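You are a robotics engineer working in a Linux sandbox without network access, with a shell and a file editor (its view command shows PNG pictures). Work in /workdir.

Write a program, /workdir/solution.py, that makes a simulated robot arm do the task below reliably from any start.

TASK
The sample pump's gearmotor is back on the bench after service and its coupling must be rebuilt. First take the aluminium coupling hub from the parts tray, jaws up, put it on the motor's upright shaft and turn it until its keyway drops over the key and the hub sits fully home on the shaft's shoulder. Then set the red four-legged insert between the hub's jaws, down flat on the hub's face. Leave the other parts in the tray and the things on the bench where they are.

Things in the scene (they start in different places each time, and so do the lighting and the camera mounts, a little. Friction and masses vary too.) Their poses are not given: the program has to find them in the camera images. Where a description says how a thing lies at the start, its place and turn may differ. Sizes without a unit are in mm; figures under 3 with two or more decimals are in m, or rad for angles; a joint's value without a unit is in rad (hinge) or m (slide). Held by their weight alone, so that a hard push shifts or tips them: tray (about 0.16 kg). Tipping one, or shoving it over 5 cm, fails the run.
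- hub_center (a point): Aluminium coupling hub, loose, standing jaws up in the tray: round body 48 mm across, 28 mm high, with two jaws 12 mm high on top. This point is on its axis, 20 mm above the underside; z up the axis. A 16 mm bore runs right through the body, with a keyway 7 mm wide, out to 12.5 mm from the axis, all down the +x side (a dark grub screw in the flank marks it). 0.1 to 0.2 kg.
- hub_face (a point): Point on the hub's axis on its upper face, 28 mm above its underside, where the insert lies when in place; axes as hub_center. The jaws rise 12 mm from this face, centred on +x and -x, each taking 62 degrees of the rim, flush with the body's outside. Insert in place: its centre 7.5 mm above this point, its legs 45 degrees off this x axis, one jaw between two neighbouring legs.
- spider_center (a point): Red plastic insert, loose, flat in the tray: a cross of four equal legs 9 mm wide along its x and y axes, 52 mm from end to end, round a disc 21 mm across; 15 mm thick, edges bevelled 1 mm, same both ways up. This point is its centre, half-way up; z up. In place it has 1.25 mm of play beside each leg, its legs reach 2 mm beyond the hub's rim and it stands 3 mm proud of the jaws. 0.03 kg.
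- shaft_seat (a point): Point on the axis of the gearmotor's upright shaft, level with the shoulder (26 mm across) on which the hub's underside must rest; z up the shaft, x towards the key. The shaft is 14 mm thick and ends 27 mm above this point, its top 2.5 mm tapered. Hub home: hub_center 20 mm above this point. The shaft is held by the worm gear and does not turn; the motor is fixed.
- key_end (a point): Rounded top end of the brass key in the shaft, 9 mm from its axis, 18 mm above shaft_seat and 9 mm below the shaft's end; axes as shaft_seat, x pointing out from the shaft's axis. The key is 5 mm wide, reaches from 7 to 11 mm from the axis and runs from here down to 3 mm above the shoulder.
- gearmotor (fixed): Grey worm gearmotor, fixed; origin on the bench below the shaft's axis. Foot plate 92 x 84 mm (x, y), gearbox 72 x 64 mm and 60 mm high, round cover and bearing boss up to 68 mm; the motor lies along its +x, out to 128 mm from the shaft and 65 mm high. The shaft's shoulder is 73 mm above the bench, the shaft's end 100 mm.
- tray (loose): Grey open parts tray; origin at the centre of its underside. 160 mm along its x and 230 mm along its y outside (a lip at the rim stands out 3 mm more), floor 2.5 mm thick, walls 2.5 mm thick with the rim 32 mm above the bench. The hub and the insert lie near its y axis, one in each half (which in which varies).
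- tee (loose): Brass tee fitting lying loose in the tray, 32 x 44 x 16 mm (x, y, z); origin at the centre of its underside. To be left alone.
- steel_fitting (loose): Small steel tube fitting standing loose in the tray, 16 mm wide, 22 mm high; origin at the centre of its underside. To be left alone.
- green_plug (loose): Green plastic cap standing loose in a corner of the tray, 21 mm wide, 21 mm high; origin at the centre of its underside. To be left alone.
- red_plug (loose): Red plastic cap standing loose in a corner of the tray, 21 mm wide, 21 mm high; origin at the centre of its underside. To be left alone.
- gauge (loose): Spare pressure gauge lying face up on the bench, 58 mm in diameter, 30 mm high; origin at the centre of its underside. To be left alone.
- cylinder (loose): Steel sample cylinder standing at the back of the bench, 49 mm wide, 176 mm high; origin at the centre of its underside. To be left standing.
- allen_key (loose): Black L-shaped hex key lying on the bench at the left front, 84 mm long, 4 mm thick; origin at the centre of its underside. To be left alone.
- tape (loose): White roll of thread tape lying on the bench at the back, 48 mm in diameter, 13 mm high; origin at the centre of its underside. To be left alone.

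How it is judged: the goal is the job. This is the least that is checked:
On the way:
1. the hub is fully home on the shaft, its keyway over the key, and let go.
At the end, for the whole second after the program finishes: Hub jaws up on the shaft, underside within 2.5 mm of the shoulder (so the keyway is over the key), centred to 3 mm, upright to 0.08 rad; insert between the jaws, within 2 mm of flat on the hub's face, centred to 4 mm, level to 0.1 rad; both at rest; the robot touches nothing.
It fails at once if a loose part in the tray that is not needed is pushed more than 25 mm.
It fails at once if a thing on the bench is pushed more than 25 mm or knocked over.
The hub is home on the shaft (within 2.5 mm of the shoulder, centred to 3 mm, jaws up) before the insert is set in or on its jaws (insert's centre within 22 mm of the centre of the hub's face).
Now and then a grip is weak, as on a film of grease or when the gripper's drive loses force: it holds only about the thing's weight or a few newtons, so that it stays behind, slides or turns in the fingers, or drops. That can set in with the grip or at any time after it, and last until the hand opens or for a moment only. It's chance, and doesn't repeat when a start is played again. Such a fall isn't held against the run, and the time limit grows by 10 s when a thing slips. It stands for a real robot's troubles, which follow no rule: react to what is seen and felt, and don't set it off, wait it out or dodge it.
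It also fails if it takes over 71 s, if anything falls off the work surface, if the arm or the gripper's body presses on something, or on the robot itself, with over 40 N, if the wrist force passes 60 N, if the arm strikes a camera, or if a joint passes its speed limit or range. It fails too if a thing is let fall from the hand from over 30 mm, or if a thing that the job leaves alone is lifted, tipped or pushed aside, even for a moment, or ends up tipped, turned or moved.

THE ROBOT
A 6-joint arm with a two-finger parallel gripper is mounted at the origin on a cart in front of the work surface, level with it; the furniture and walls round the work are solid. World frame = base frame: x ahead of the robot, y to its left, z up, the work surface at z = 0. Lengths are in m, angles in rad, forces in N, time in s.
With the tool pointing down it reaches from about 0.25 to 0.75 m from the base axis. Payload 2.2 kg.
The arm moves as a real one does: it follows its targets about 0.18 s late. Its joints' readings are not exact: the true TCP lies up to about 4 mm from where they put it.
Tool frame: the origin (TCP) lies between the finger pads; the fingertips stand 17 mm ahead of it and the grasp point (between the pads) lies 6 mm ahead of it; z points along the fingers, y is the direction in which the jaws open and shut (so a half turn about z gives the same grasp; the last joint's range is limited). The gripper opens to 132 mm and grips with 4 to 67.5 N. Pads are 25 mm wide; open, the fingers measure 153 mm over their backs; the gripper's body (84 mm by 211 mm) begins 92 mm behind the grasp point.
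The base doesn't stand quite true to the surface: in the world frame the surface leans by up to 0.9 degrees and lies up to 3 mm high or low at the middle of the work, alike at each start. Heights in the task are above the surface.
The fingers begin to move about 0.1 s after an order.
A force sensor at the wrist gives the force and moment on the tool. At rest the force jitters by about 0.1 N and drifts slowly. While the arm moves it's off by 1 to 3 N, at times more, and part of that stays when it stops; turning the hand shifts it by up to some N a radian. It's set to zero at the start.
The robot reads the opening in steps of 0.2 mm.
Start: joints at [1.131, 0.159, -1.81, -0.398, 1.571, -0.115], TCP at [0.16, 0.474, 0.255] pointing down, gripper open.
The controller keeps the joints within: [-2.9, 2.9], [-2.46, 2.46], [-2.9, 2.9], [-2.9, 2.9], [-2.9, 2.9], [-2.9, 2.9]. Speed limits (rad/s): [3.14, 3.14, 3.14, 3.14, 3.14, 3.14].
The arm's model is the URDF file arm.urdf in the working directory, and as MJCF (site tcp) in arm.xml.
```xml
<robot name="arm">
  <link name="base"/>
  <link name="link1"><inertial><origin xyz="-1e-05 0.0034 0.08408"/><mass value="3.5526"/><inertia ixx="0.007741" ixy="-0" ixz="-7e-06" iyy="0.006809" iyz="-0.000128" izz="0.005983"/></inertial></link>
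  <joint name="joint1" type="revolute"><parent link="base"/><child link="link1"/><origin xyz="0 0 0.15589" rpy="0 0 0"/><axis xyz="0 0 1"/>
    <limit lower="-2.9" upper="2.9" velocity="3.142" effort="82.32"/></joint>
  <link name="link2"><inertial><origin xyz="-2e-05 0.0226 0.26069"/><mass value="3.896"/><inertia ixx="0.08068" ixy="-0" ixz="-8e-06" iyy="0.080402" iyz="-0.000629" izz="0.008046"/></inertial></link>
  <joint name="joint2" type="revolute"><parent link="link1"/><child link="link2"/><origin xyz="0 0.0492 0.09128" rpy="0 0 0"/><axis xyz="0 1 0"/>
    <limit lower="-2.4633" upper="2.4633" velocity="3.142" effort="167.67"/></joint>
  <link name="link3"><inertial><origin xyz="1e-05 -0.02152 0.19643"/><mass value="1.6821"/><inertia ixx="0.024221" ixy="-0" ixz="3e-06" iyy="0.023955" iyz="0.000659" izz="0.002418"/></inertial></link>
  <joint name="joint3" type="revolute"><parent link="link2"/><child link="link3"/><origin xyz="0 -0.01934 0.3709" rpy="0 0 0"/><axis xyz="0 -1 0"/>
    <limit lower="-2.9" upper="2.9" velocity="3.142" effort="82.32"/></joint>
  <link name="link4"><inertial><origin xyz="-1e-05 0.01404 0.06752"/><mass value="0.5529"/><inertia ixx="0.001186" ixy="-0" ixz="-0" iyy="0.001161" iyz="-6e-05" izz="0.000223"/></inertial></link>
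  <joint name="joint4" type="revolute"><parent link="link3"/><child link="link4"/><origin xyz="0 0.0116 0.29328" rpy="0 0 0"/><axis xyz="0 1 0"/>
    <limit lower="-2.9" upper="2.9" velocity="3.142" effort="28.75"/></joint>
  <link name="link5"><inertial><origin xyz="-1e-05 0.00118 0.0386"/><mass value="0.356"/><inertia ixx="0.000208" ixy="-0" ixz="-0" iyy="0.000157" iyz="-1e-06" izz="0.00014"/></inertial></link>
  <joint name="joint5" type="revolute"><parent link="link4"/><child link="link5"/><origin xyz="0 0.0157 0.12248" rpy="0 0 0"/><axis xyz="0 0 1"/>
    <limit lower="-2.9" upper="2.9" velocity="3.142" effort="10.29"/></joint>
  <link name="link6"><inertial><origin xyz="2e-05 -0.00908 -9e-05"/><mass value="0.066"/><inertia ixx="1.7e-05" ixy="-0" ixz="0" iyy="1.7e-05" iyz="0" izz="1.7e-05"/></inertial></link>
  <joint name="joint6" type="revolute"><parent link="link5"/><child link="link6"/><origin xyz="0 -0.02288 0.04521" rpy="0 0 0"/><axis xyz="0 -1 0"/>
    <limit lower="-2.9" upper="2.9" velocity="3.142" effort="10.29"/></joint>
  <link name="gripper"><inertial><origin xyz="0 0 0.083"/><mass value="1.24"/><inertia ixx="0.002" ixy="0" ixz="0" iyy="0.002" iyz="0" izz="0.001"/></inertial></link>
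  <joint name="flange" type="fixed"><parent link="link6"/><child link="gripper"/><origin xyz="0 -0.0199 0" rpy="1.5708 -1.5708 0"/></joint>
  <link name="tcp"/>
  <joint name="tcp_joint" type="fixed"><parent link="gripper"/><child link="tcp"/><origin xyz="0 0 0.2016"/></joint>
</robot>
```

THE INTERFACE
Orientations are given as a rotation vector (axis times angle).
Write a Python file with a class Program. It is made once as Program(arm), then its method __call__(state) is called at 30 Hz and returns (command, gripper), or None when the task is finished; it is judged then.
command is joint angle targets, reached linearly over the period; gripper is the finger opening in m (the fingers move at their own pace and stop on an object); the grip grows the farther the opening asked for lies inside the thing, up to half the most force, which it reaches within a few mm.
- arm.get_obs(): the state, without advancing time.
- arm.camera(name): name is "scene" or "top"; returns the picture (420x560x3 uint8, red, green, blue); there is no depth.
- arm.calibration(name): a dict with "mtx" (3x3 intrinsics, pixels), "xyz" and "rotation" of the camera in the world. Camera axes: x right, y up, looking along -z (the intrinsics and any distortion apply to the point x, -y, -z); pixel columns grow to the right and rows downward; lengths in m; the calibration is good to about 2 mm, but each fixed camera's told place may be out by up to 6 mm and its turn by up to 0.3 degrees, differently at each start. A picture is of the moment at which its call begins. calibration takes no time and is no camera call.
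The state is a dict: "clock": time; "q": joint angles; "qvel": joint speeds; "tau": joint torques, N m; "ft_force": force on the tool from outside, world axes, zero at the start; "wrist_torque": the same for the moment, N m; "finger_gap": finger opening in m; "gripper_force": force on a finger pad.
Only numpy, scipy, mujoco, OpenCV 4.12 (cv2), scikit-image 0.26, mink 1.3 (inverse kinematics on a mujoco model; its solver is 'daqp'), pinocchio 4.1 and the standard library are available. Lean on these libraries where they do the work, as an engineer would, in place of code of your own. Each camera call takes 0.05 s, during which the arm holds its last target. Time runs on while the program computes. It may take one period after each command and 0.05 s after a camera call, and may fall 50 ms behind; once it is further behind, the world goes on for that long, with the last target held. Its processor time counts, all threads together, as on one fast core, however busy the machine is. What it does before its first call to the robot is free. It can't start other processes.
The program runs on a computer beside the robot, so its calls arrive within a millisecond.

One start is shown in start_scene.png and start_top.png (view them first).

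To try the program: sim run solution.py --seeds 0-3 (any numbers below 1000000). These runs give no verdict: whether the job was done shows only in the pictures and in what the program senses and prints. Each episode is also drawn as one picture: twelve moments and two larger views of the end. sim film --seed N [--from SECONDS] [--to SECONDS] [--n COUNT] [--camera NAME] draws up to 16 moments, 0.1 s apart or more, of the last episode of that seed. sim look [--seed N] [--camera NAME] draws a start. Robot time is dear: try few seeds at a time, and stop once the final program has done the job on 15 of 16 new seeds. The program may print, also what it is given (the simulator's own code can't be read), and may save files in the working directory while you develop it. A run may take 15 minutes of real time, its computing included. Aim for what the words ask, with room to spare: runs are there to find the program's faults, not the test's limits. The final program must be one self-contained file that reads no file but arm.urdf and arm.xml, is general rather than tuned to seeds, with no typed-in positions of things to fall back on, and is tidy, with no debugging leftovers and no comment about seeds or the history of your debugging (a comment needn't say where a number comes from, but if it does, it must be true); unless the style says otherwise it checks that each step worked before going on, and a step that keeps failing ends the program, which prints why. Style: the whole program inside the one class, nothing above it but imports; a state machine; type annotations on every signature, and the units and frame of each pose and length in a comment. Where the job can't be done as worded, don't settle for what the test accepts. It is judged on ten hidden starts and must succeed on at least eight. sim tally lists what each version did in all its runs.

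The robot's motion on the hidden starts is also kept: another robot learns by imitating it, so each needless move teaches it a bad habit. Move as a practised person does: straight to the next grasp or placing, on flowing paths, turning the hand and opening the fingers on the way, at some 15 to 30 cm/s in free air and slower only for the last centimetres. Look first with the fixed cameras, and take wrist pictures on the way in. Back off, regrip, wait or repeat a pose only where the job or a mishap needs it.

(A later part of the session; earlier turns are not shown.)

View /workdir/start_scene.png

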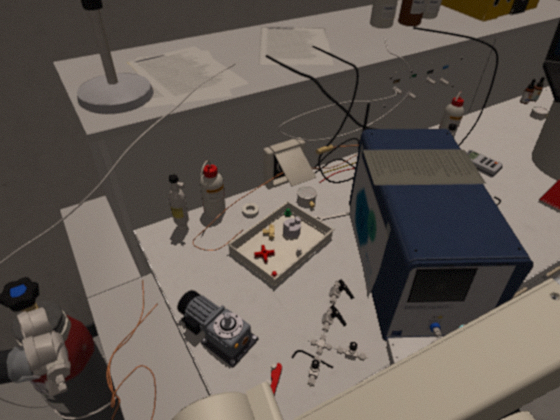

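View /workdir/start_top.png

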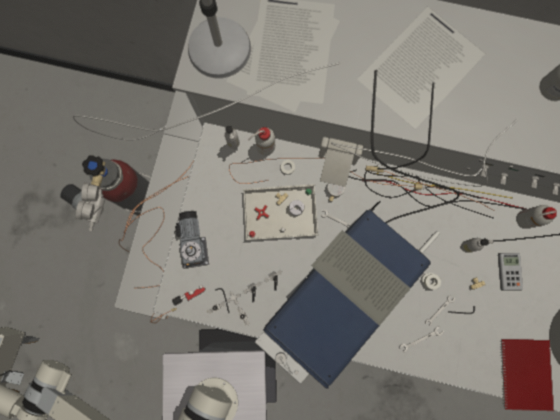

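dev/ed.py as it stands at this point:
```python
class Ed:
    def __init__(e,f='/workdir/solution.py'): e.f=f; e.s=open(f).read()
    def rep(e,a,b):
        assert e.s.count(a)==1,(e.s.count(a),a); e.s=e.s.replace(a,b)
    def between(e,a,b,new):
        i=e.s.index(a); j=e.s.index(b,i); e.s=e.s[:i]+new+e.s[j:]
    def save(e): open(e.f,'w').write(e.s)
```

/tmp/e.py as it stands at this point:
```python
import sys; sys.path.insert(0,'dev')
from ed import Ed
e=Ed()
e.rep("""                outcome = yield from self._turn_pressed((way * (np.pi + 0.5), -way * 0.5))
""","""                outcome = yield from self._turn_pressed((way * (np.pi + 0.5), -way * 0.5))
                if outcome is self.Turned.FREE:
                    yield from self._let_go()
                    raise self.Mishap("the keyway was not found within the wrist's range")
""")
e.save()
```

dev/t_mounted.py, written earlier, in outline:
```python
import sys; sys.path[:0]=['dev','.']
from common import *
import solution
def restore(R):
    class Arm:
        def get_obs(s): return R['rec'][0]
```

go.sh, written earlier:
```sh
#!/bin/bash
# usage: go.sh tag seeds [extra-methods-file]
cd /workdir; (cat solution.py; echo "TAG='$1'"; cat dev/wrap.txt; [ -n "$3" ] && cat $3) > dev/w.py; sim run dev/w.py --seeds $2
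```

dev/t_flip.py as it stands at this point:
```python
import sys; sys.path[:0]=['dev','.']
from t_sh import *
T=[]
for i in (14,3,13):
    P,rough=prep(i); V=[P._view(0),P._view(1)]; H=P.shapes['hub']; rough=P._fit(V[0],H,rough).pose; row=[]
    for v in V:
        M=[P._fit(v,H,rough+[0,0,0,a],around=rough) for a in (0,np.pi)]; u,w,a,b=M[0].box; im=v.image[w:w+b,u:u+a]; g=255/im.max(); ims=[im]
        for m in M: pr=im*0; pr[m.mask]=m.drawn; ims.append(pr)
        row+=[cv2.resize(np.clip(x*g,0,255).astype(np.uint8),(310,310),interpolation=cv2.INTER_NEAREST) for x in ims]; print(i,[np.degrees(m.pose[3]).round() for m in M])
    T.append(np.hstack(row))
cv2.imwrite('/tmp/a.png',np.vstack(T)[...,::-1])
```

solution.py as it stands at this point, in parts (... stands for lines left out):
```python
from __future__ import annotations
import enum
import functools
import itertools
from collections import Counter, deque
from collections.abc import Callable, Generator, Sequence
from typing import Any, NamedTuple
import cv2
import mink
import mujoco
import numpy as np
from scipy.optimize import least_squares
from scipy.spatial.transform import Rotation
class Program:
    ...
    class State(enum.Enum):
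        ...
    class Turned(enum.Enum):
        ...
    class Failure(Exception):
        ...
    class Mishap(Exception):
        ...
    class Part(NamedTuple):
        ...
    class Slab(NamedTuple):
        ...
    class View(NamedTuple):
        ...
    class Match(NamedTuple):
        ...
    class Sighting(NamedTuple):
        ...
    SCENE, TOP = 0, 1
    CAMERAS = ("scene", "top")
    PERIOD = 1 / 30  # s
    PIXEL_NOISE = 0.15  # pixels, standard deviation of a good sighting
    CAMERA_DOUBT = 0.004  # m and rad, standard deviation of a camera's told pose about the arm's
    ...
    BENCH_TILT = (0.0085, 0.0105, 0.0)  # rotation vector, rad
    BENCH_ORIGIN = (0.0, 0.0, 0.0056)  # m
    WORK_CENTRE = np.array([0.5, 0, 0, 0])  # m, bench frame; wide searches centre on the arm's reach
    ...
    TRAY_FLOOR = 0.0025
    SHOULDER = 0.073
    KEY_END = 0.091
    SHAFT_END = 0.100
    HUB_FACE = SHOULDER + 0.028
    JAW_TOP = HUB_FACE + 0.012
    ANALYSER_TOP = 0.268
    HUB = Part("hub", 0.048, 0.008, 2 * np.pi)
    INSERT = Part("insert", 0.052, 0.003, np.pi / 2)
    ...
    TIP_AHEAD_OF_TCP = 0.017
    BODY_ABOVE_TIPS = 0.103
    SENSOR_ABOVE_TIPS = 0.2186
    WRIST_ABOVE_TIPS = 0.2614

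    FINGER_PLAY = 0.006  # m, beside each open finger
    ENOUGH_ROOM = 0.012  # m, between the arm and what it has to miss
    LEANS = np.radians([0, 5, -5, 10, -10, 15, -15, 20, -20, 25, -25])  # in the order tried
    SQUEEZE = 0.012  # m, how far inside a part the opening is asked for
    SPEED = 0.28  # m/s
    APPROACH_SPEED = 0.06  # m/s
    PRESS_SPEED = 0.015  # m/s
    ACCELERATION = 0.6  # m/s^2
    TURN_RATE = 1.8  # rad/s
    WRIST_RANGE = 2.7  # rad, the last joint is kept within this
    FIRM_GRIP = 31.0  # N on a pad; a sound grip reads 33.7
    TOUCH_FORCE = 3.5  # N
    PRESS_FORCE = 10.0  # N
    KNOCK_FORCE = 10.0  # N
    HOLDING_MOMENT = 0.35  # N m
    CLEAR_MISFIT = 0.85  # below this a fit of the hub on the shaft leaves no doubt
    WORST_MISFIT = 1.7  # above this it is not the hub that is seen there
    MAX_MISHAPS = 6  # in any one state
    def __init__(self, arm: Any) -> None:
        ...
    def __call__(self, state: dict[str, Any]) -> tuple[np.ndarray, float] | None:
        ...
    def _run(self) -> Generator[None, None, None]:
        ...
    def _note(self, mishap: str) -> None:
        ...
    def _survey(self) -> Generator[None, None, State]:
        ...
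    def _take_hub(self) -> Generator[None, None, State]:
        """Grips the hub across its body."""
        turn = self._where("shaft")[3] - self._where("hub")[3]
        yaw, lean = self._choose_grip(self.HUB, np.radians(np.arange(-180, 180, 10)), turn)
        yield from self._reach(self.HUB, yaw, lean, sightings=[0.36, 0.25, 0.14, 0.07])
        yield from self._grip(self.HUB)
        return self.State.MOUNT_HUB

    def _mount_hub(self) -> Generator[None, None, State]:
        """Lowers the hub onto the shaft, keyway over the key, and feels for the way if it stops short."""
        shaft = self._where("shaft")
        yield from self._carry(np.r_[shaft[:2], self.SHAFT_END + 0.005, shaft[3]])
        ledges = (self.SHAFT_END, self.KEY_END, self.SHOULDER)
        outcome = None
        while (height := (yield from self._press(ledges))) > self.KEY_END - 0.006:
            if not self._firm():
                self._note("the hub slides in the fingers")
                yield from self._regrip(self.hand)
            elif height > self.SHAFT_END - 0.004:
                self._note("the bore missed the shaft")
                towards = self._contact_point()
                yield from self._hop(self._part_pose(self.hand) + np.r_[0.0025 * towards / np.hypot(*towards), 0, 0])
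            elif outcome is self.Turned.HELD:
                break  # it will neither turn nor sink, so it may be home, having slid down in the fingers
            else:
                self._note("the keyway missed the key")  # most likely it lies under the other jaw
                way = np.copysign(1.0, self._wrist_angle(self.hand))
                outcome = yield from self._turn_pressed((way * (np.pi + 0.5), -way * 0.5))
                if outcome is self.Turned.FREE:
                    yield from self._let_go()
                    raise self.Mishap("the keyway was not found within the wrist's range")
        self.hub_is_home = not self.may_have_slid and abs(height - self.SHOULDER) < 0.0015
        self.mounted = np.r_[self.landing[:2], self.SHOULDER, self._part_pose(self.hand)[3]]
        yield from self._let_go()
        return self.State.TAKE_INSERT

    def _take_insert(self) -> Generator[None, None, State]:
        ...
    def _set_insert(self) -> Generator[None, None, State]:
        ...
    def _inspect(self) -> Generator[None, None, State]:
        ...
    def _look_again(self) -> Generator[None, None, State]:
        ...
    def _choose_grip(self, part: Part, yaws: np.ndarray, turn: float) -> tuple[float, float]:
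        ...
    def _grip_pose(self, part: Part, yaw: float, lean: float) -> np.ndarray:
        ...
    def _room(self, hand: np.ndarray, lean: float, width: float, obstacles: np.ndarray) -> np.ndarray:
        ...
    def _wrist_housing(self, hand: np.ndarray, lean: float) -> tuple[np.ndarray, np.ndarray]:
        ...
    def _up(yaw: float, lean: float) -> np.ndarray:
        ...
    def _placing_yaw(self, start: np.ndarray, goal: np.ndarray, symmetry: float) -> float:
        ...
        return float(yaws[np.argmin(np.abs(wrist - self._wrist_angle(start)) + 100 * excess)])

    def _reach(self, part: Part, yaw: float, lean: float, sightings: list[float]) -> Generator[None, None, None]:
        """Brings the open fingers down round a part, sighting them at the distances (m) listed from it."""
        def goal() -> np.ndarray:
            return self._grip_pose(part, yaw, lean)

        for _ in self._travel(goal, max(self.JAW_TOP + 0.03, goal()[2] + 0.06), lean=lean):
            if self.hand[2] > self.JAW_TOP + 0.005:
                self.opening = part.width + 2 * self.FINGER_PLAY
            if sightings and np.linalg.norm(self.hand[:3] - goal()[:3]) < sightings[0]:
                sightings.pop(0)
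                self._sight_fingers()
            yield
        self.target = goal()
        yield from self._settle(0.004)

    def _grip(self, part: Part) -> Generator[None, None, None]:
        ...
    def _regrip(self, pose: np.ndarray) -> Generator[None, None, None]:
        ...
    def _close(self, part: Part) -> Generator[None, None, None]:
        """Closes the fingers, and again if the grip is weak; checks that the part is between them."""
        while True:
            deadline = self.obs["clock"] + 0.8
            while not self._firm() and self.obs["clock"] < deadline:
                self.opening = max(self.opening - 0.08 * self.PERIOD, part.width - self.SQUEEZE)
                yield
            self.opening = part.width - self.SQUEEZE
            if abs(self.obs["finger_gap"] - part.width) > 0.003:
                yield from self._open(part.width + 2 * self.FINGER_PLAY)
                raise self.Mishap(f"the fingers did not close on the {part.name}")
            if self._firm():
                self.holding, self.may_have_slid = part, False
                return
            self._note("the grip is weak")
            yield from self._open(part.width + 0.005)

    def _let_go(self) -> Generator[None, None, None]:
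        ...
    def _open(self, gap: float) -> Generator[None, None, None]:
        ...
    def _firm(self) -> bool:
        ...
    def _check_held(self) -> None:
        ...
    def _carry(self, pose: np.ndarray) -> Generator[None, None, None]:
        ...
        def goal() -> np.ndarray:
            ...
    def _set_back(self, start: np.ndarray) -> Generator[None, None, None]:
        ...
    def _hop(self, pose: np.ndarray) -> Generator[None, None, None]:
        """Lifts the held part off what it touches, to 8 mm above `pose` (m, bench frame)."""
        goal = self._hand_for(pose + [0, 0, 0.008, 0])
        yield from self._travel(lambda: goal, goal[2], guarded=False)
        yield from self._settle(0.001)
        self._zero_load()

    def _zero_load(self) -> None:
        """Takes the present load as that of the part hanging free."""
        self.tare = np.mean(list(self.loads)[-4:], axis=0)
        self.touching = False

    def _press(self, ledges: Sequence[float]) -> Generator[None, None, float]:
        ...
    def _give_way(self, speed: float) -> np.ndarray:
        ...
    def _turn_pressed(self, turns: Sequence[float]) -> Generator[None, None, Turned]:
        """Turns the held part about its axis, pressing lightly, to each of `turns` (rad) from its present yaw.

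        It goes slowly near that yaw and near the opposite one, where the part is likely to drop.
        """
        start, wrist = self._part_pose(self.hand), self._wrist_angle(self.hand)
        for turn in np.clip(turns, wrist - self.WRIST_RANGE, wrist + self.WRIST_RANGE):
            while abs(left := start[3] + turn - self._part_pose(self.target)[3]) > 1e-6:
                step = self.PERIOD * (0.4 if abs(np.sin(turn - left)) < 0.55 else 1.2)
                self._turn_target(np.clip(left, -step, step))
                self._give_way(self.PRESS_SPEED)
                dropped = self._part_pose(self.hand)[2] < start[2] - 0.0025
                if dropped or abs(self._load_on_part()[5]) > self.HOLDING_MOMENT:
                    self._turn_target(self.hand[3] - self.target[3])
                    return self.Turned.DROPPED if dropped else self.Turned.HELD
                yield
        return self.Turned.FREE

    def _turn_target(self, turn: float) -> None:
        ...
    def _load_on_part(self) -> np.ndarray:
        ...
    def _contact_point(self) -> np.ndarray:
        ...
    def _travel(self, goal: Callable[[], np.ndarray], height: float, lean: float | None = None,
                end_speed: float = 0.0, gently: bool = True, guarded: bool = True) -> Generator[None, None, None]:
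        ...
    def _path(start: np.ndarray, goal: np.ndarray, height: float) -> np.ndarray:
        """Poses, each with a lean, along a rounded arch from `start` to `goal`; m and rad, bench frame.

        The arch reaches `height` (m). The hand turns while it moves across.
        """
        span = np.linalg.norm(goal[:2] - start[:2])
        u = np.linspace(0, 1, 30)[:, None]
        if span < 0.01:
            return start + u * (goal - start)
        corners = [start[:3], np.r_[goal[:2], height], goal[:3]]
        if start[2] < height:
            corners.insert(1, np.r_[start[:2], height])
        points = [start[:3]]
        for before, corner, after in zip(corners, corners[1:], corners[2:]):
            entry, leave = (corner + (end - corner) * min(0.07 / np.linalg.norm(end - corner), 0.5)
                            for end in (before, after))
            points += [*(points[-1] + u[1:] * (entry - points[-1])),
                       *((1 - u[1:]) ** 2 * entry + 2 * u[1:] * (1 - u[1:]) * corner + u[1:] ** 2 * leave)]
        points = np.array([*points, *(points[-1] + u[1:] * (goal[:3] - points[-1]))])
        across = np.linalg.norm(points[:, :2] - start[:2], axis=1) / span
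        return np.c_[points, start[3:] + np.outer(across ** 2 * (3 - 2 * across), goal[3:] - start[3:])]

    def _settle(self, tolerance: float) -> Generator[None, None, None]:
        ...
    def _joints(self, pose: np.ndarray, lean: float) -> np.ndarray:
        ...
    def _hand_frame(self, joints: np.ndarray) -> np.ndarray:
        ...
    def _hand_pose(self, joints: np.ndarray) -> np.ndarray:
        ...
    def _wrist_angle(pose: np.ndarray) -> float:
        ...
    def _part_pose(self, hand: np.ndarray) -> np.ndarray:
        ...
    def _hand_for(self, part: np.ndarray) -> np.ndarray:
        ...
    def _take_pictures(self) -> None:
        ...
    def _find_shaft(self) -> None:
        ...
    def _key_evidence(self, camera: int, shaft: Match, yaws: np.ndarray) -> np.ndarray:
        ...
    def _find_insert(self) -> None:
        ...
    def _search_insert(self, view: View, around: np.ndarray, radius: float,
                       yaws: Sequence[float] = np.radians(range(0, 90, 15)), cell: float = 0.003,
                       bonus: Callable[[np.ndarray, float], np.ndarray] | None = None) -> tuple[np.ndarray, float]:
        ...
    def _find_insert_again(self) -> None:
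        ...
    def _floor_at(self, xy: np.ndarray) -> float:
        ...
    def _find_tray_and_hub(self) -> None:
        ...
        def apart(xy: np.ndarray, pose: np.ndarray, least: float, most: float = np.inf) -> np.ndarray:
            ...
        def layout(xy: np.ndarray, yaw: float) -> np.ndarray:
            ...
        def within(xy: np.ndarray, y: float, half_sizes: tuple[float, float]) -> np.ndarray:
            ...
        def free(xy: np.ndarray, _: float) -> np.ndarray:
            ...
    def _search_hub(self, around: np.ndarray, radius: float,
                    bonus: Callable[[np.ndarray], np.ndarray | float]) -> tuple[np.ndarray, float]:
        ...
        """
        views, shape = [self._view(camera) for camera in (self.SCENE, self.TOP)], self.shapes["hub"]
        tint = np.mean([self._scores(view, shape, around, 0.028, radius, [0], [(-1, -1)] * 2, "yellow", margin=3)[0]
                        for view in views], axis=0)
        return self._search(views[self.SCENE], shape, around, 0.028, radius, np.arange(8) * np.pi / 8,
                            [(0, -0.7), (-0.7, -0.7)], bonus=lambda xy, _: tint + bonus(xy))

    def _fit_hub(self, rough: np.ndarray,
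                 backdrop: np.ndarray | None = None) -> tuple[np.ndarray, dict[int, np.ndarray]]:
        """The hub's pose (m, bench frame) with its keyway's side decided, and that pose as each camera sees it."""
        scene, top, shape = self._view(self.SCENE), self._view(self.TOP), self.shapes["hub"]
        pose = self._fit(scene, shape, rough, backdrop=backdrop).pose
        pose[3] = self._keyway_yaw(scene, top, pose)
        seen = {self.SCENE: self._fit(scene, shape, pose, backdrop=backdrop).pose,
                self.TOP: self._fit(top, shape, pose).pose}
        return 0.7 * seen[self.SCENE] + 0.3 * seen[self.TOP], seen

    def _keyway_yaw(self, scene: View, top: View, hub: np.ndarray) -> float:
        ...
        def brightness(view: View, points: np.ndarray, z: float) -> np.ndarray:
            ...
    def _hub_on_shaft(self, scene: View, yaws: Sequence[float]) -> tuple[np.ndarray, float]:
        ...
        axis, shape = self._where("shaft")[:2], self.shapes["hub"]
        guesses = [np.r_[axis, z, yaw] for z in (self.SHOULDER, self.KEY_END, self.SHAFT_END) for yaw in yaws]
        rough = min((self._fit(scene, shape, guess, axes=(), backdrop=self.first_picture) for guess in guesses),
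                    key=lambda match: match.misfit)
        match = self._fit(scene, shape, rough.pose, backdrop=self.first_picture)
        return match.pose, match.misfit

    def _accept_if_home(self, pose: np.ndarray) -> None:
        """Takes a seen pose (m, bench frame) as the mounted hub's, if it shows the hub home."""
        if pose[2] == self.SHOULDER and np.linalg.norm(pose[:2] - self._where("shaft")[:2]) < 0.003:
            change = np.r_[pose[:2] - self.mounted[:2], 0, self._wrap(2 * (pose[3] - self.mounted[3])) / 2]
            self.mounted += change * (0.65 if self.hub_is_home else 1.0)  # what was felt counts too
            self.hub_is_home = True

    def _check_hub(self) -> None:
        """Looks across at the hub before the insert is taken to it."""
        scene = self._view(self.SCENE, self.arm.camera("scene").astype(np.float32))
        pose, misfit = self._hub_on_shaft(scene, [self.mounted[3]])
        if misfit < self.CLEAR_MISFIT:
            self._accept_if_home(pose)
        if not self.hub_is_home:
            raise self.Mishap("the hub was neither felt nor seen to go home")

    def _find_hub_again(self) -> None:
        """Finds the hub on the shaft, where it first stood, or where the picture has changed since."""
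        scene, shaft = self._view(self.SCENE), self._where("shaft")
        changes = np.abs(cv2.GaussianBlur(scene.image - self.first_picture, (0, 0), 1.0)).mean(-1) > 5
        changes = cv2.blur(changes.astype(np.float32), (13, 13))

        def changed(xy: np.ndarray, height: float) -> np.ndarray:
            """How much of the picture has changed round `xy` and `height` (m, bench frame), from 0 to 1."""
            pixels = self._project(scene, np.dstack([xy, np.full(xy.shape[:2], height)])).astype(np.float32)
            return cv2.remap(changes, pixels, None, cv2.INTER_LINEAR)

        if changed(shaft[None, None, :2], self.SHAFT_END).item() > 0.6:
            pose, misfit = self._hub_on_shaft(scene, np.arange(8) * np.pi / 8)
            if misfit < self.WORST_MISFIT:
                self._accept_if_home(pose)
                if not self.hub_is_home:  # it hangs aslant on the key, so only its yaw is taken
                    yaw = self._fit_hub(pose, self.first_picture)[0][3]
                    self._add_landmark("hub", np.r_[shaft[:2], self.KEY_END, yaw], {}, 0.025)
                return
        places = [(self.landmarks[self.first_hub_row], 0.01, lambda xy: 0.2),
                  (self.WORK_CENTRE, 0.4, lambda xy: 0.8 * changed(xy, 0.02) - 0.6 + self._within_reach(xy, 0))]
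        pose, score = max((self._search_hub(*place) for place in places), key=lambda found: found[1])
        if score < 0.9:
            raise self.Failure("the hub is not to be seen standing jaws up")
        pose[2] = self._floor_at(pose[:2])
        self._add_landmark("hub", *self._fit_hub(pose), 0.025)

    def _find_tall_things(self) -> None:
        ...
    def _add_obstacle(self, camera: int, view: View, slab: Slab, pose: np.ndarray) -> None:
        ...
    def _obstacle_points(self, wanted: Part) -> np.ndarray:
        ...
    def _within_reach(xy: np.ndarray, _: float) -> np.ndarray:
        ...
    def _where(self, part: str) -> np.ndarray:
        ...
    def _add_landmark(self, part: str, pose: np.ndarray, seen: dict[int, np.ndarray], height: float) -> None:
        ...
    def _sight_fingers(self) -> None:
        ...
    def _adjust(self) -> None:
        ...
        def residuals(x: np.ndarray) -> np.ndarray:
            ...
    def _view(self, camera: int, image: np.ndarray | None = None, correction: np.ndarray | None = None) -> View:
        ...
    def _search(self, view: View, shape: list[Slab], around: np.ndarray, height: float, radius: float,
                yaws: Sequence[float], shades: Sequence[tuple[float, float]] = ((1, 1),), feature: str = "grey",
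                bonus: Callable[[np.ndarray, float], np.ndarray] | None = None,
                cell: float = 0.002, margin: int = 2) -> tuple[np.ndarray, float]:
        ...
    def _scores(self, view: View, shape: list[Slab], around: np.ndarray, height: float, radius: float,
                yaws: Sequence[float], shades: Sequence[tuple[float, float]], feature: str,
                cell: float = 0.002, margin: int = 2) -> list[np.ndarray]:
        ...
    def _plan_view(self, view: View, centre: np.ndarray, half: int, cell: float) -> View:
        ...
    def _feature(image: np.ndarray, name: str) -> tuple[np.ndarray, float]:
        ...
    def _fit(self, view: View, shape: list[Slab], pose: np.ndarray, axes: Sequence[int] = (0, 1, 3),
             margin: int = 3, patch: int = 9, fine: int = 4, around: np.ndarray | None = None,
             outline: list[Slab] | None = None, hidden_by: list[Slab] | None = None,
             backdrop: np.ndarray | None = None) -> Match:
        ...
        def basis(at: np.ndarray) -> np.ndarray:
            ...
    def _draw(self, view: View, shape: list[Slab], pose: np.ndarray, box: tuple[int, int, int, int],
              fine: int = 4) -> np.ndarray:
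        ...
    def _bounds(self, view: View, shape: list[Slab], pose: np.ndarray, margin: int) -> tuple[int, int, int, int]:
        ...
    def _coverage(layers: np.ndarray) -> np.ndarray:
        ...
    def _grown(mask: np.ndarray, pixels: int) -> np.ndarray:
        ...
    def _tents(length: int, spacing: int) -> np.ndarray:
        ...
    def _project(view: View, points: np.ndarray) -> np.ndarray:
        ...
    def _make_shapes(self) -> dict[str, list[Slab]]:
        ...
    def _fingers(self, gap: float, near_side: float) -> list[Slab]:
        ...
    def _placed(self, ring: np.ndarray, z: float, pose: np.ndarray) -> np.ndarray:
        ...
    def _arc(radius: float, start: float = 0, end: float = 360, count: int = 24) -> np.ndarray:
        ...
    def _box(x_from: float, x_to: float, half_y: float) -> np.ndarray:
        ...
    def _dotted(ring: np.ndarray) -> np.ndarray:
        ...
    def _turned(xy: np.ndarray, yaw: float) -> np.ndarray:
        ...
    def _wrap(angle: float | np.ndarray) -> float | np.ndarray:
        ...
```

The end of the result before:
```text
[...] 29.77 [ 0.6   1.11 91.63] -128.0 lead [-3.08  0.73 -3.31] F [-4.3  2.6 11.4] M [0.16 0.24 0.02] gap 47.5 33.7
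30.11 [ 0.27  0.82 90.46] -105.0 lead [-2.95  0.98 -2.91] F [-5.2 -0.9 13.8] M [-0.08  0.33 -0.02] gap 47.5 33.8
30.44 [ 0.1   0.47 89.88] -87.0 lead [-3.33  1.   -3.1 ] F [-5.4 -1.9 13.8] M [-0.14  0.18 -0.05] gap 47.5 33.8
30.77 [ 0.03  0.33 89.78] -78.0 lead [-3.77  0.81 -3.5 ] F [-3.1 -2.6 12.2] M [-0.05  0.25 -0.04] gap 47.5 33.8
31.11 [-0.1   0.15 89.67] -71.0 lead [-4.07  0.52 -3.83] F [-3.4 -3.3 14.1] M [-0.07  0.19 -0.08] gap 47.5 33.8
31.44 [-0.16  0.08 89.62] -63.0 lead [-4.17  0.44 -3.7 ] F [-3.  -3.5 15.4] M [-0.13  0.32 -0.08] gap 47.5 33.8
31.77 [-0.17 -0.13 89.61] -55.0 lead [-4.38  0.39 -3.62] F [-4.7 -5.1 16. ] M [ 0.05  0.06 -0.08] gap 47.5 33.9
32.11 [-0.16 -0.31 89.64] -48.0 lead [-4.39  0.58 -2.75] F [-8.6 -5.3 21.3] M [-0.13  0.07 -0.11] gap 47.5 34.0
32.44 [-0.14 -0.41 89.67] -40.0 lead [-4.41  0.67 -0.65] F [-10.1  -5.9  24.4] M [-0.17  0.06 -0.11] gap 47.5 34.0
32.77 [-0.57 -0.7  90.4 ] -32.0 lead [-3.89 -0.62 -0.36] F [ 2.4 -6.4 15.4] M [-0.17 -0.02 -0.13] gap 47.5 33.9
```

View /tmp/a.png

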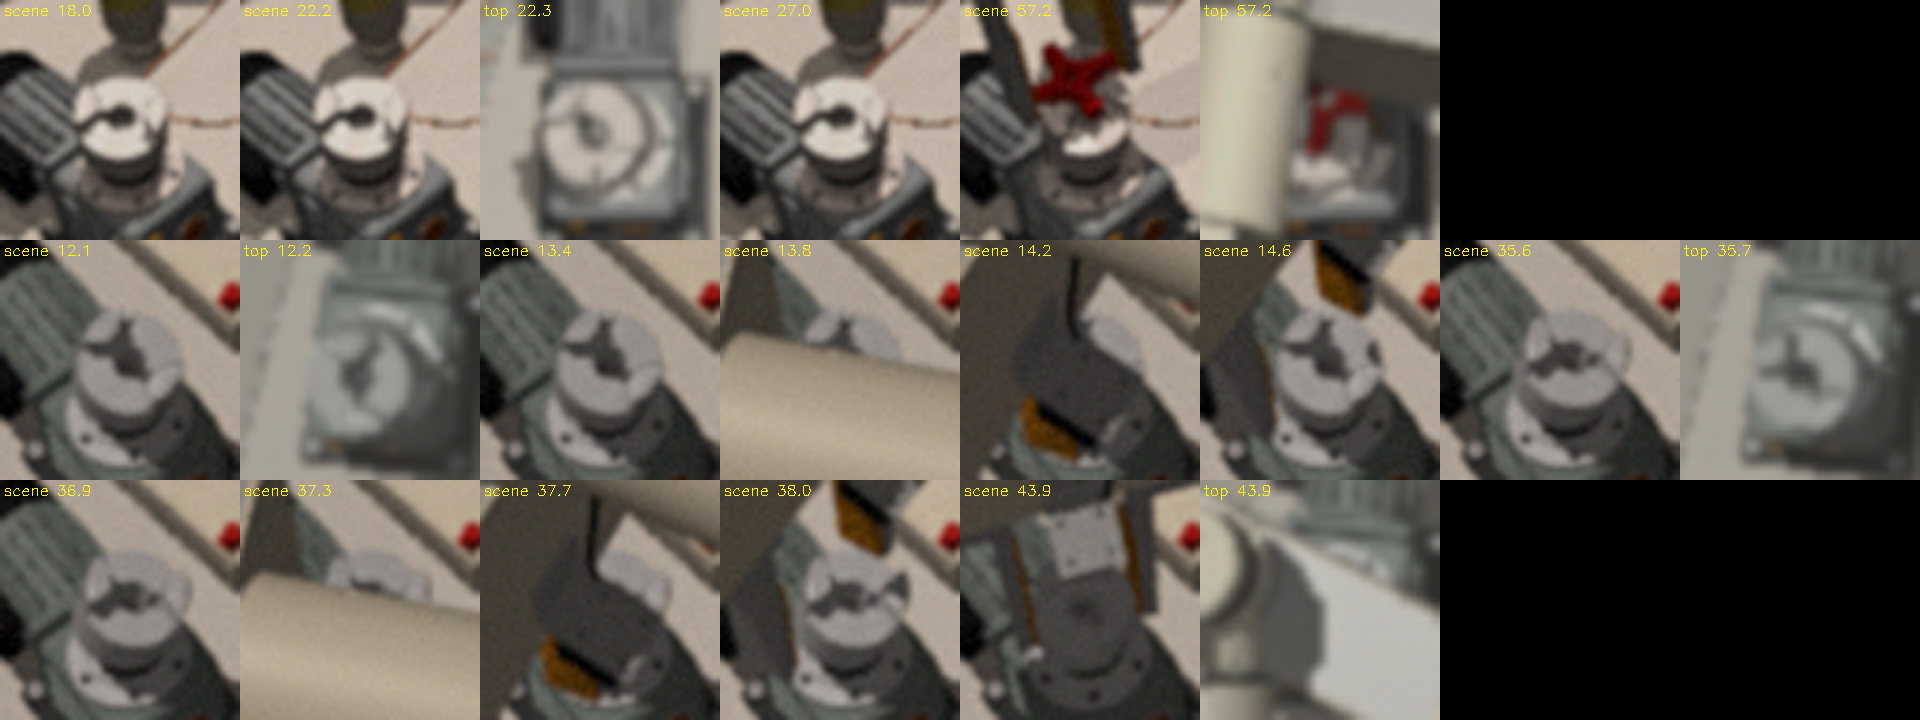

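```bash
cd /workdir && cat > /tmp/e.py <<'EOF'
import sys; sys.path.insert(0,'dev')
from ed import Ed
e=Ed()
e.between("        ledges = (self.SHAFT_END, self.KEY_END, self.SHOULDER)","        self.mounted = np.r_[self.landing",'''        ledges, past_key = (self.SHAFT_END, self.KEY_END, self.SHOULDER), self.KEY_END - 0.006
        turned_round = False
        while (height := (yield from self._press(ledges))) > past_key:
            if not self._firm():
                self._note("the hub slides in the fingers")
                yield from self._regrip(self.hand)
            elif height > self.SHAFT_END - 0.004:
                self._note("the bore missed the shaft")
                hub, towards = self._part_pose(self.hand), self._contact_point()
                yield from self._hop(np.r_[hub[:2] + 0.0025 * towards / np.hypot(*towards), self.SHAFT_END, hub[3]])
            else:
                self._note("the keyway missed the key")
                outcome = self.Turned.FREE
                if turned_round or self.may_have_slid:
                    outcome = yield from self._turn_pressed((0.5, -0.5, 0.0))
                if outcome is self.Turned.HELD and self.may_have_slid:
                    break  # it may be home, having slid down in the fingers
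                if outcome is self.Turned.FREE:
                    yield from self._turn_hub_round()
                    turned_round = True
        self.hub_is_home = self._firm() and height < past_key
''')
e.rep("""    def _zero_load(self)""",'''    def _turn_hub_round(self) -> Generator[None, None, None]:
        """Lifts the hub off the key and gives it a half turn, in case the keyway is under its other jaw.

        It isn't turned this far under pressure, because turning shifts the force sensor's zero.
        """
        wrist = self._wrist_angle(self.hand)
        turn = np.copysign(min(np.pi, abs(wrist) + self.WRIST_RANGE), wrist)
        yield from self._hop(np.r_[self.landing[:2], self.SHAFT_END, self._part_pose(self.hand)[3] + turn])

    def _zero_load(self)''')
e.rep("""from its present yaw.

        It goes slowly near that yaw and near the opposite one, where the part is likely to drop.
        \"\"\"""","""from its present yaw.\"\"\"""")
e.rep("""                step = self.PERIOD * (0.4 if abs(np.sin(turn - left)) < 0.55 else 1.2)
                self._turn_target(np.clip(left, -step, step))
""","""                self._turn_target(np.clip(left, -0.4 * self.PERIOD, 0.4 * self.PERIOD))
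""")
e.rep("min(0.07 / np.linalg.norm(end - corner), 0.5)","0.07 / max(np.linalg.norm(end - corner), 0.14)")
e.rep("    WRIST_RANGE = 2.7  #","    WRIST_RANGE = 2.75  #")
e.rep("""        turn = self._where("shaft")[3] - self._where("hub")[3]
        yaw, lean = self._choose_grip(self.HUB, np.radians(np.arange(-180, 180, 10)), turn)
""","""        shaft, hub = self._where("shaft"), self._where("hub")
        yaws = np.radians(np.arange(-180, 180, 10))
        if hub[2] > self.SHOULDER:  # it hangs aslant on the key; pads that close along the key right it
            yaws = self._wrap(shaft[3] + np.radians([-90, 90]))
        yaw, lean = self._choose_grip(self.HUB, yaws, shaft[3] - hub[3])
""")
e.between("    def _accept_if_home(","            change = np.r_",'''    def _accept_if_home(self, pose: np.ndarray, misfit: float) -> None:
        """Takes a seen pose (m, bench frame) as the mounted hub's, if the fit is good and shows it home."""
        offset = pose - self._where("shaft")
        if misfit < self.CLEAR_MISFIT and pose[2] == self.SHOULDER and np.hypot(*offset[:2]) < 0.003:
''')
e.rep("""        pose, misfit = self._hub_on_shaft(scene, [self.mounted[3]])
        if misfit < self.CLEAR_MISFIT:
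            self._accept_if_home(pose)
""","""        self._accept_if_home(*self._hub_on_shaft(scene, [self.mounted[3]]))
""")
e.between("            if misfit < self.WORST_MISFIT:","        places = [(","""            self._accept_if_home(pose, misfit)
            if self.hub_is_home:
                return
            if misfit < self.WORST_MISFIT:  # it hangs aslant on the key, so only its yaw is taken
                yaw = self._fit_hub(pose, self.first_picture)[0][3]
                self._add_landmark("hub", np.r_[shaft[:2], self.KEY_END, yaw], {}, 0.025)
                return
""")
e.save()
EOF
python /tmp/e.py; awk 'length>120{print FILENAME": "FNR": "length}' solution.py; dev/go.sh m 101,102 dev/f5.txt
```

```text
seed 101: ran (24.89 s, 0.62 s of it while the program computed)
  peaks (forces smoothed over 0.04 s; joint_speed as a share of its limit): {'wrist_N': 21.13, 'joint_speed': 0.57}
  printed:
    data/run_m_0.08975.pkl
      keyway 84.0
      grip hub [-20.   0.] [ 0.561 -0.165  0.002]
      9.9 stall z=89.4 dxy=[ 0.3 -0. ] dyaw=0.0 load=[-6.71 -2.03 15.85 -0.13 -0.1   0.02] e=-0.1
    9.9 s: MOUNT_HUB: the keyway missed the key
      15.2 stall z=72.9 dxy=[ 0.3 -0.1] dyaw=-180.0 load=[-1.94  0.06  4.93  0.02  0.13  0.02] e=-0.1
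      grip insert [-105.   -5.] [ 0.599 -0.272  0.002]
      hub seen z=73 [ 0.9 -0. ] yaw 0.8 misfit 0.53
      22.4 stall z=101.1 dxy=[ 0.4 -0.1] dyaw=135.0 load=[-1.02  0.3   5.16 -0.13  0.11 -0.01] e=-0.1
      inspect [ 2.1 -0.7] 0.91
    23.4 s: the hub is home and the insert lies in its jaws
seed 102: ran (46.18 s, 2.53 s of it while the program computed)
  peaks (forces smoothed over 0.04 s; joint_speed as a share of its limit): {'wrist_N': 60.77, 'joint_speed': 0.43}
  printed:
    data/run_m_0.08273.pkl
      keyway 210.0
      grip hub [-40.   0.] [ 0.555 -0.065  0.002]
    5.2 s: MOUNT_HUB: the grip weakens at the lift
      5.2 sag 30.0
      10.6 stall z=89.1 dxy=[ 0.1 -0. ] dyaw=-0.0 load=[-3.86  0.83 14.84 -0.1  -0.11 -0.02] e=-0.4
    10.7 s: MOUNT_HUB: (injected) left on the key
      hub seen z=100 [-2.9 -2.5] yaw -32.1 misfit 1.12
      keyway -41.0
      grip hub [-84.   0.] [0.449 0.077 0.091]
    16.7 s: TAKE_HUB: the hand ran into something
      hub seen z=100 [-2.7 -2.8] yaw -71.9 misfit 1.13
      keyway -70.0
      grip hub [-84.   0.] [0.449 0.077 0.091]
    22.7 s: TAKE_HUB: the hand ran into something
      hub seen z=100 [-2.3 -2.8] yaw -33.9 misfit 1.13
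      keyway -40.0
      grip hub [-84.   0.] [0.449 0.077 0.091]
    28.8 s: TAKE_HUB: the hand ran into something
      hub seen z=73 [-3.  -3.3] yaw -13.4 misfit 0.88
      keyway 168.0
      grip hub [96.  0.] [0.449 0.077 0.091]
    34.6 s: TAKE_HUB: the hand ran into something
      hub seen z=73 [-2.8 -3.3] yaw -14.0 misfit 0.90
      keyway -11.0
      grip hub [96.  0.] [0.449 0.077 0.091]
    40.3 s: TAKE_HUB: the hand ran into something
      hub seen z=73 [-2.8 -3. ] yaw -14.5 misfit 0.91
      keyway -10.0
      grip hub [96.  0.] [0.449 0.077 0.091]
    46.0 s: TAKE_HUB: the hand ran into something
    46.0 s: stopped in TAKE_HUB: this step keeps failing
seed 101 drawn, picture: /workdir/pics/film_97_101.png
seed 102 drawn, picture: /workdir/pics/film_97_102.png
2 run
```

```bash
cd /workdir && cat > /tmp/e.py <<'EOF'
import sys; sys.path.insert(0,'dev')
from ed import Ed
e=Ed()
e.between("            if misfit < self.WORST_MISFIT:","        places = [(","""            if misfit < self.WORST_MISFIT:  # it hangs on the key, most likely with its keyway opposite
                self._add_landmark("hub", shaft + [0, 0, self.KEY_END, np.pi], {}, 0.0)
                return
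""")
e.rep("""    def _fit_hub(self, rough: np.ndarray,
                 backdrop: np.ndarray | None = None) -> tuple""","""    def _fit_hub(self, rough: np.ndarray) -> tuple""")
e.rep("self._fit(scene, shape, rough, backdrop=backdrop).pose","self._fit(scene, shape, rough).pose")
e.rep("""        seen = {self.SCENE: self._fit(scene, shape, pose, backdrop=backdrop).pose,
                self.TOP: self._fit(top, shape, pose).pose}
""","""        seen = {self.SCENE: self._fit(scene, shape, pose).pose, self.TOP: self._fit(top, shape, pose).pose}
""")
e.rep("""        for _ in self._travel(goal, max(self.JAW_TOP + 0.03, goal()[2] + 0.06), lean=lean):
            if self.hand[2] > self.JAW_TOP + 0.005:
                self.opening = part.width + 2 * self.FINGER_PLAY
""","""        play = self.FINGER_PLAY if goal()[2] < self.SHOULDER else 0.025  # m; up on the shaft it may hang aslant
        for _ in self._travel(goal, max(self.JAW_TOP + 0.03, goal()[2] + 0.06), lean=lean):
            if self.hand[2] > self.JAW_TOP + 0.005:
                self.opening = part.width + 2 * play
""")
e.rep("""            deadline = self.obs["clock"] + 0.8
            while not self._firm() and self.obs["clock"] < deadline:
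                self.opening = max(self.opening - 0.08 * self.PERIOD, part.width - self.SQUEEZE)
                yield
""","""            deadline = self.obs["clock"] + 0.5 + (self.opening - part.width + self.SQUEEZE) / self.CLOSING_SPEED
            while not (self._firm() and self.obs["finger_gap"] < part.width + 0.003) and self.obs["clock"] < deadline:
                self.opening = max(self.opening - self.CLOSING_SPEED * self.PERIOD, part.width - self.SQUEEZE)
                yield
""")
e.rep("""    PRESS_SPEED = 0.015  # m/s
""","""    PRESS_SPEED = 0.015  # m/s
    CLOSING_SPEED = 0.08  # m/s, of the opening
""")
e.save()
EOF
python /tmp/e.py; awk 'length>120{print FILENAME": "FNR": "length}' solution.py; dev/go.sh n 102 dev/f5.txt
```

```text
seed 102: ran (59.71 s, 1.71 s of it while the program computed)
  peaks (forces smoothed over 0.04 s; joint_speed as a share of its limit): {'wrist_N': 43.98, 'joint_speed': 0.4}
  printed:
    data/run_n_0.08273.pkl
      keyway 210.0
      grip hub [-40.   0.] [ 0.555 -0.065  0.002]
      9.3 stall z=89.5 dxy=[ 0.1 -0. ] dyaw=-0.0 load=[-3.69 -0.16 13.94  0.07 -0.15 -0.02] e=-0.4
    9.5 s: MOUNT_HUB: (injected) left on the key
      hub seen z=100 [-2.8 -2.6] yaw -78.4 misfit 1.14
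      grip hub [96.  0.] [0.449 0.077 0.091]
    17.0 s: TAKE_HUB: the fingers did not close on the hub
      hub seen z=100 [-2.4 -2.4] yaw -35.3 misfit 1.17
      grip hub [96.  0.] [0.45  0.077 0.091]
    25.2 s: TAKE_HUB: the fingers did not close on the hub
      hub seen z=100 [-2.7 -3. ] yaw -40.8 misfit 1.13
      grip hub [96.  0.] [0.45  0.077 0.091]
    33.5 s: TAKE_HUB: the fingers did not close on the hub
      hub seen z=73 [-2.8 -3.4] yaw -11.2 misfit 0.84
      grip hub [96.  0.] [0.45  0.077 0.091]
    41.7 s: TAKE_HUB: the fingers did not close on the hub
      hub seen z=73 [-3.  -3.3] yaw -12.3 misfit 0.87
      grip hub [96.  0.] [0.45  0.077 0.091]
    50.0 s: TAKE_HUB: the fingers did not close on the hub
      hub seen z=73 [-3.  -3.3] yaw -12.3 misfit 0.87
      grip hub [96.  0.] [0.45  0.077 0.091]
    58.3 s: TAKE_HUB: the fingers did not close on the hub
    58.3 s: stopped in TAKE_HUB: this step keeps failing
seed 102 drawn, picture: /workdir/pics/film_98_102.png
1 run
```

```bash
cd /workdir && OMP_NUM_THREADS=1 python - <<'EOF'
import sys; sys.path[:0]=['dev','.']
from t_mounted import *
R=pickle.load(open('data/run_n_0.08273.pkl','rb')); sh=R['lm'][0]
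for l in R['rec'][::3]:
    if 14.8<l['clock']<17.3 or 40.3<l['clock']<41.8: print('%.2f'%l['clock'],(l['hand'][:3]-sh[:3])*1e3,'F',l['ft_force'].round(1),'gap %.1f open %.1f'%(l['finger_gap']*1e3,l['open']*1e3),round(l['gripper_force'],1))
P=restore(R); T=[]
for n,o,im,c in [s for i,s in enumerate(R['shots']) if s[1]['clock']>10 and (s[0]=='top' or R['shots'][min(i+1,len(R['shots'])-1)][0]=='top')]:
    v=P._view(int(n=='top')); u,w=P._project(v,sh[:3]+[0,0,.105]).round().astype(int); H=28 if n=='scene' else 18
    x=cv2.resize(np.clip(im[w-H:w+H,u-H:u+H]*1.4,0,255).astype(np.uint8),(320,320),interpolation=cv2.INTER_CUBIC); cv2.putText(x,'%s %.1f'%(n,o['clock']),(3,15),0,.5,(255,255,0)); T.append(x)
cv2.imwrite('/tmp/a.png',np.vstack([np.hstack(T[i:i+4]) for i in (0,4)])[...,::-1])
EOF
```

View /tmp/a.png

```text
14.86 [  1.31   1.78 135.52] F [ 0.8 -0.6  0.4] gap 97.9 open 98.0 0.0
14.96 [  0.66   0.75 128.  ] F [ 0.1 -0.6 -0.6] gap 97.9 open 98.0 0.0
15.06 [ -0.07   0.32 120.98] F [ 0.2  0.1 -0.2] gap 97.9 open 98.0 0.0
15.16 [ -0.31   0.12 114.63] F [ 0.4  0.  -0.3] gap 97.9 open 98.0 0.0
15.26 [ -0.58   0.01 108.87] F [-0.6  0.3 -0.4] gap 97.9 open 98.0 0.0
15.36 [ -0.77  -0.07 104.34] F [-0.2 -0.4  0.4] gap 97.9 open 98.0 0.0
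15.46 [ -0.83  -0.11 101.33] F [-0.1 -0.1 -0.1] gap 97.9 open 92.7 0.0
15.56 [-0.83 -0.13 99.79] F [-0.1 -0.6  0.2] gap 96.7 open 84.7 0.0
15.66 [-0.73 -0.13 99.33] F [ 0.1 -0.2  0.1] gap 89.9 open 76.7 0.0
15.76 [-0.68 -0.13 99.23] F [-0.1 -0.1  0.1] gap 82.0 open 68.7 0.0
15.86 [-0.69 -0.13 99.17] F [ 0.2 -0.3  0.1] gap 74.0 open 60.7 0.0
15.96 [-0.72 -0.13 99.11] F [ 0.1 -0.1  0.3] gap 65.9 open 52.7 0.0
16.06 [-2.21 -0.32 98.18] F [-26.8  -2.6  21.3] gap 58.3 open 44.7 13.6
16.16 [-4.22 -0.49 96.81] F [-18.8  -1.4  15.7] gap 54.1 open 36.7 32.3
16.26 [-4.23 -0.49 96.78] F [-17.5  -1.5  13.6] gap 54.1 open 36.0 32.1
16.36 [-4.23 -0.5  96.78] F [-17.7  -1.3  13.8] gap 54.1 open 36.0 32.1
16.46 [-4.23 -0.5  96.78] F [-17.8  -1.1  13.5] gap 54.1 open 36.0 32.1
16.56 [-4.23 -0.5  96.78] F [-17.9  -1.2  13.6] gap 54.1 open 36.0 32.1
16.66 [-4.23 -0.49 96.78] F [-17.9  -1.4  13.8] gap 54.1 open 36.0 32.1
16.76 [-4.23 -0.5  96.78] F [-17.7  -1.5  13.6] gap 54.1 open 60.0 32.1
16.86 [-3.91 -0.49 96.92] F [-0.9 -0.1  1.4] gap 56.6 open 60.0 1.1
16.96 [-3.36 -0.47 97.28] F [ 0.6 -0.4 -0.1] gap 59.6 open 60.0 0.0
17.06 [-3.12 -0.45 97.43] F [ 0.1 -0.2  0.1] gap 60.0 open 60.0 0.1
17.16 [-3.11 -0.45 97.72] F [ 0.3 -0.4 -0.7] gap 60.0 open 60.0 0.0
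17.26 [ -6.27  -0.53 101.44] F [-0.1  0.  -1.9] gap 60.0 open 60.0 0.0
40.33 [-4.21 -0.5  96.35] F [-23.1  -2.2  17.5] gap 54.5 open 36.0 32.2
40.43 [-4.21 -0.5  96.35] F [-23.1  -1.9  17.8] gap 54.5 open 36.0 32.2
40.53 [-4.21 -0.5  96.35] F [-22.9  -2.2  17.8] gap 54.5 open 36.0 32.2
40.63 [-4.21 -0.5  96.35] F [-23.1  -2.4  17.7] gap 54.5 open 36.0 32.2
40.73 [-4.21 -0.5  96.35] F [-23.1  -2.1  17.6] gap 54.5 open 60.0 32.2
40.83 [-3.84 -0.49 96.51] F [-3.3 -0.4  3.3] gap 56.8 open 60.0 2.0
40.93 [-3.19 -0.45 96.94] F [-4.6 -0.9  4.3] gap 59.6 open 60.0 2.3
41.03 [-3.22 -0.44 96.92] F [-5.9 -0.8  4.5] gap 60.0 open 60.0 2.8
41.13 [-3.22 -0.44 96.92] F [-5.7 -0.5  4.5] gap 60.0 open 60.0 2.8
41.23 [-3.22 -0.44 96.92] F [-5.8 -0.8  4.6] gap 60.0 open 60.0 2.9
41.33 [-3.21 -0.44 96.93] F [-5.8 -0.6  4.5] gap 60.0 open 60.0 2.9
41.43 [-3.22 -0.44 96.92] F [-5.6 -0.7  4.5] gap 60.0 open 60.0 2.9
41.53 [-3.22 -0.45 96.92] F [-5.7 -0.6  4.4] gap 60.0 open 60.0 2.9
41.63 [-3.22 -0.44 96.92] F [-5.6 -0.7  4.5] gap 60.0 open 60.0 2.9
41.73 [-3.22 -0.44 96.92] F [-5.8 -0.6  4.4] gap 60.0 open 60.0 2.9
```

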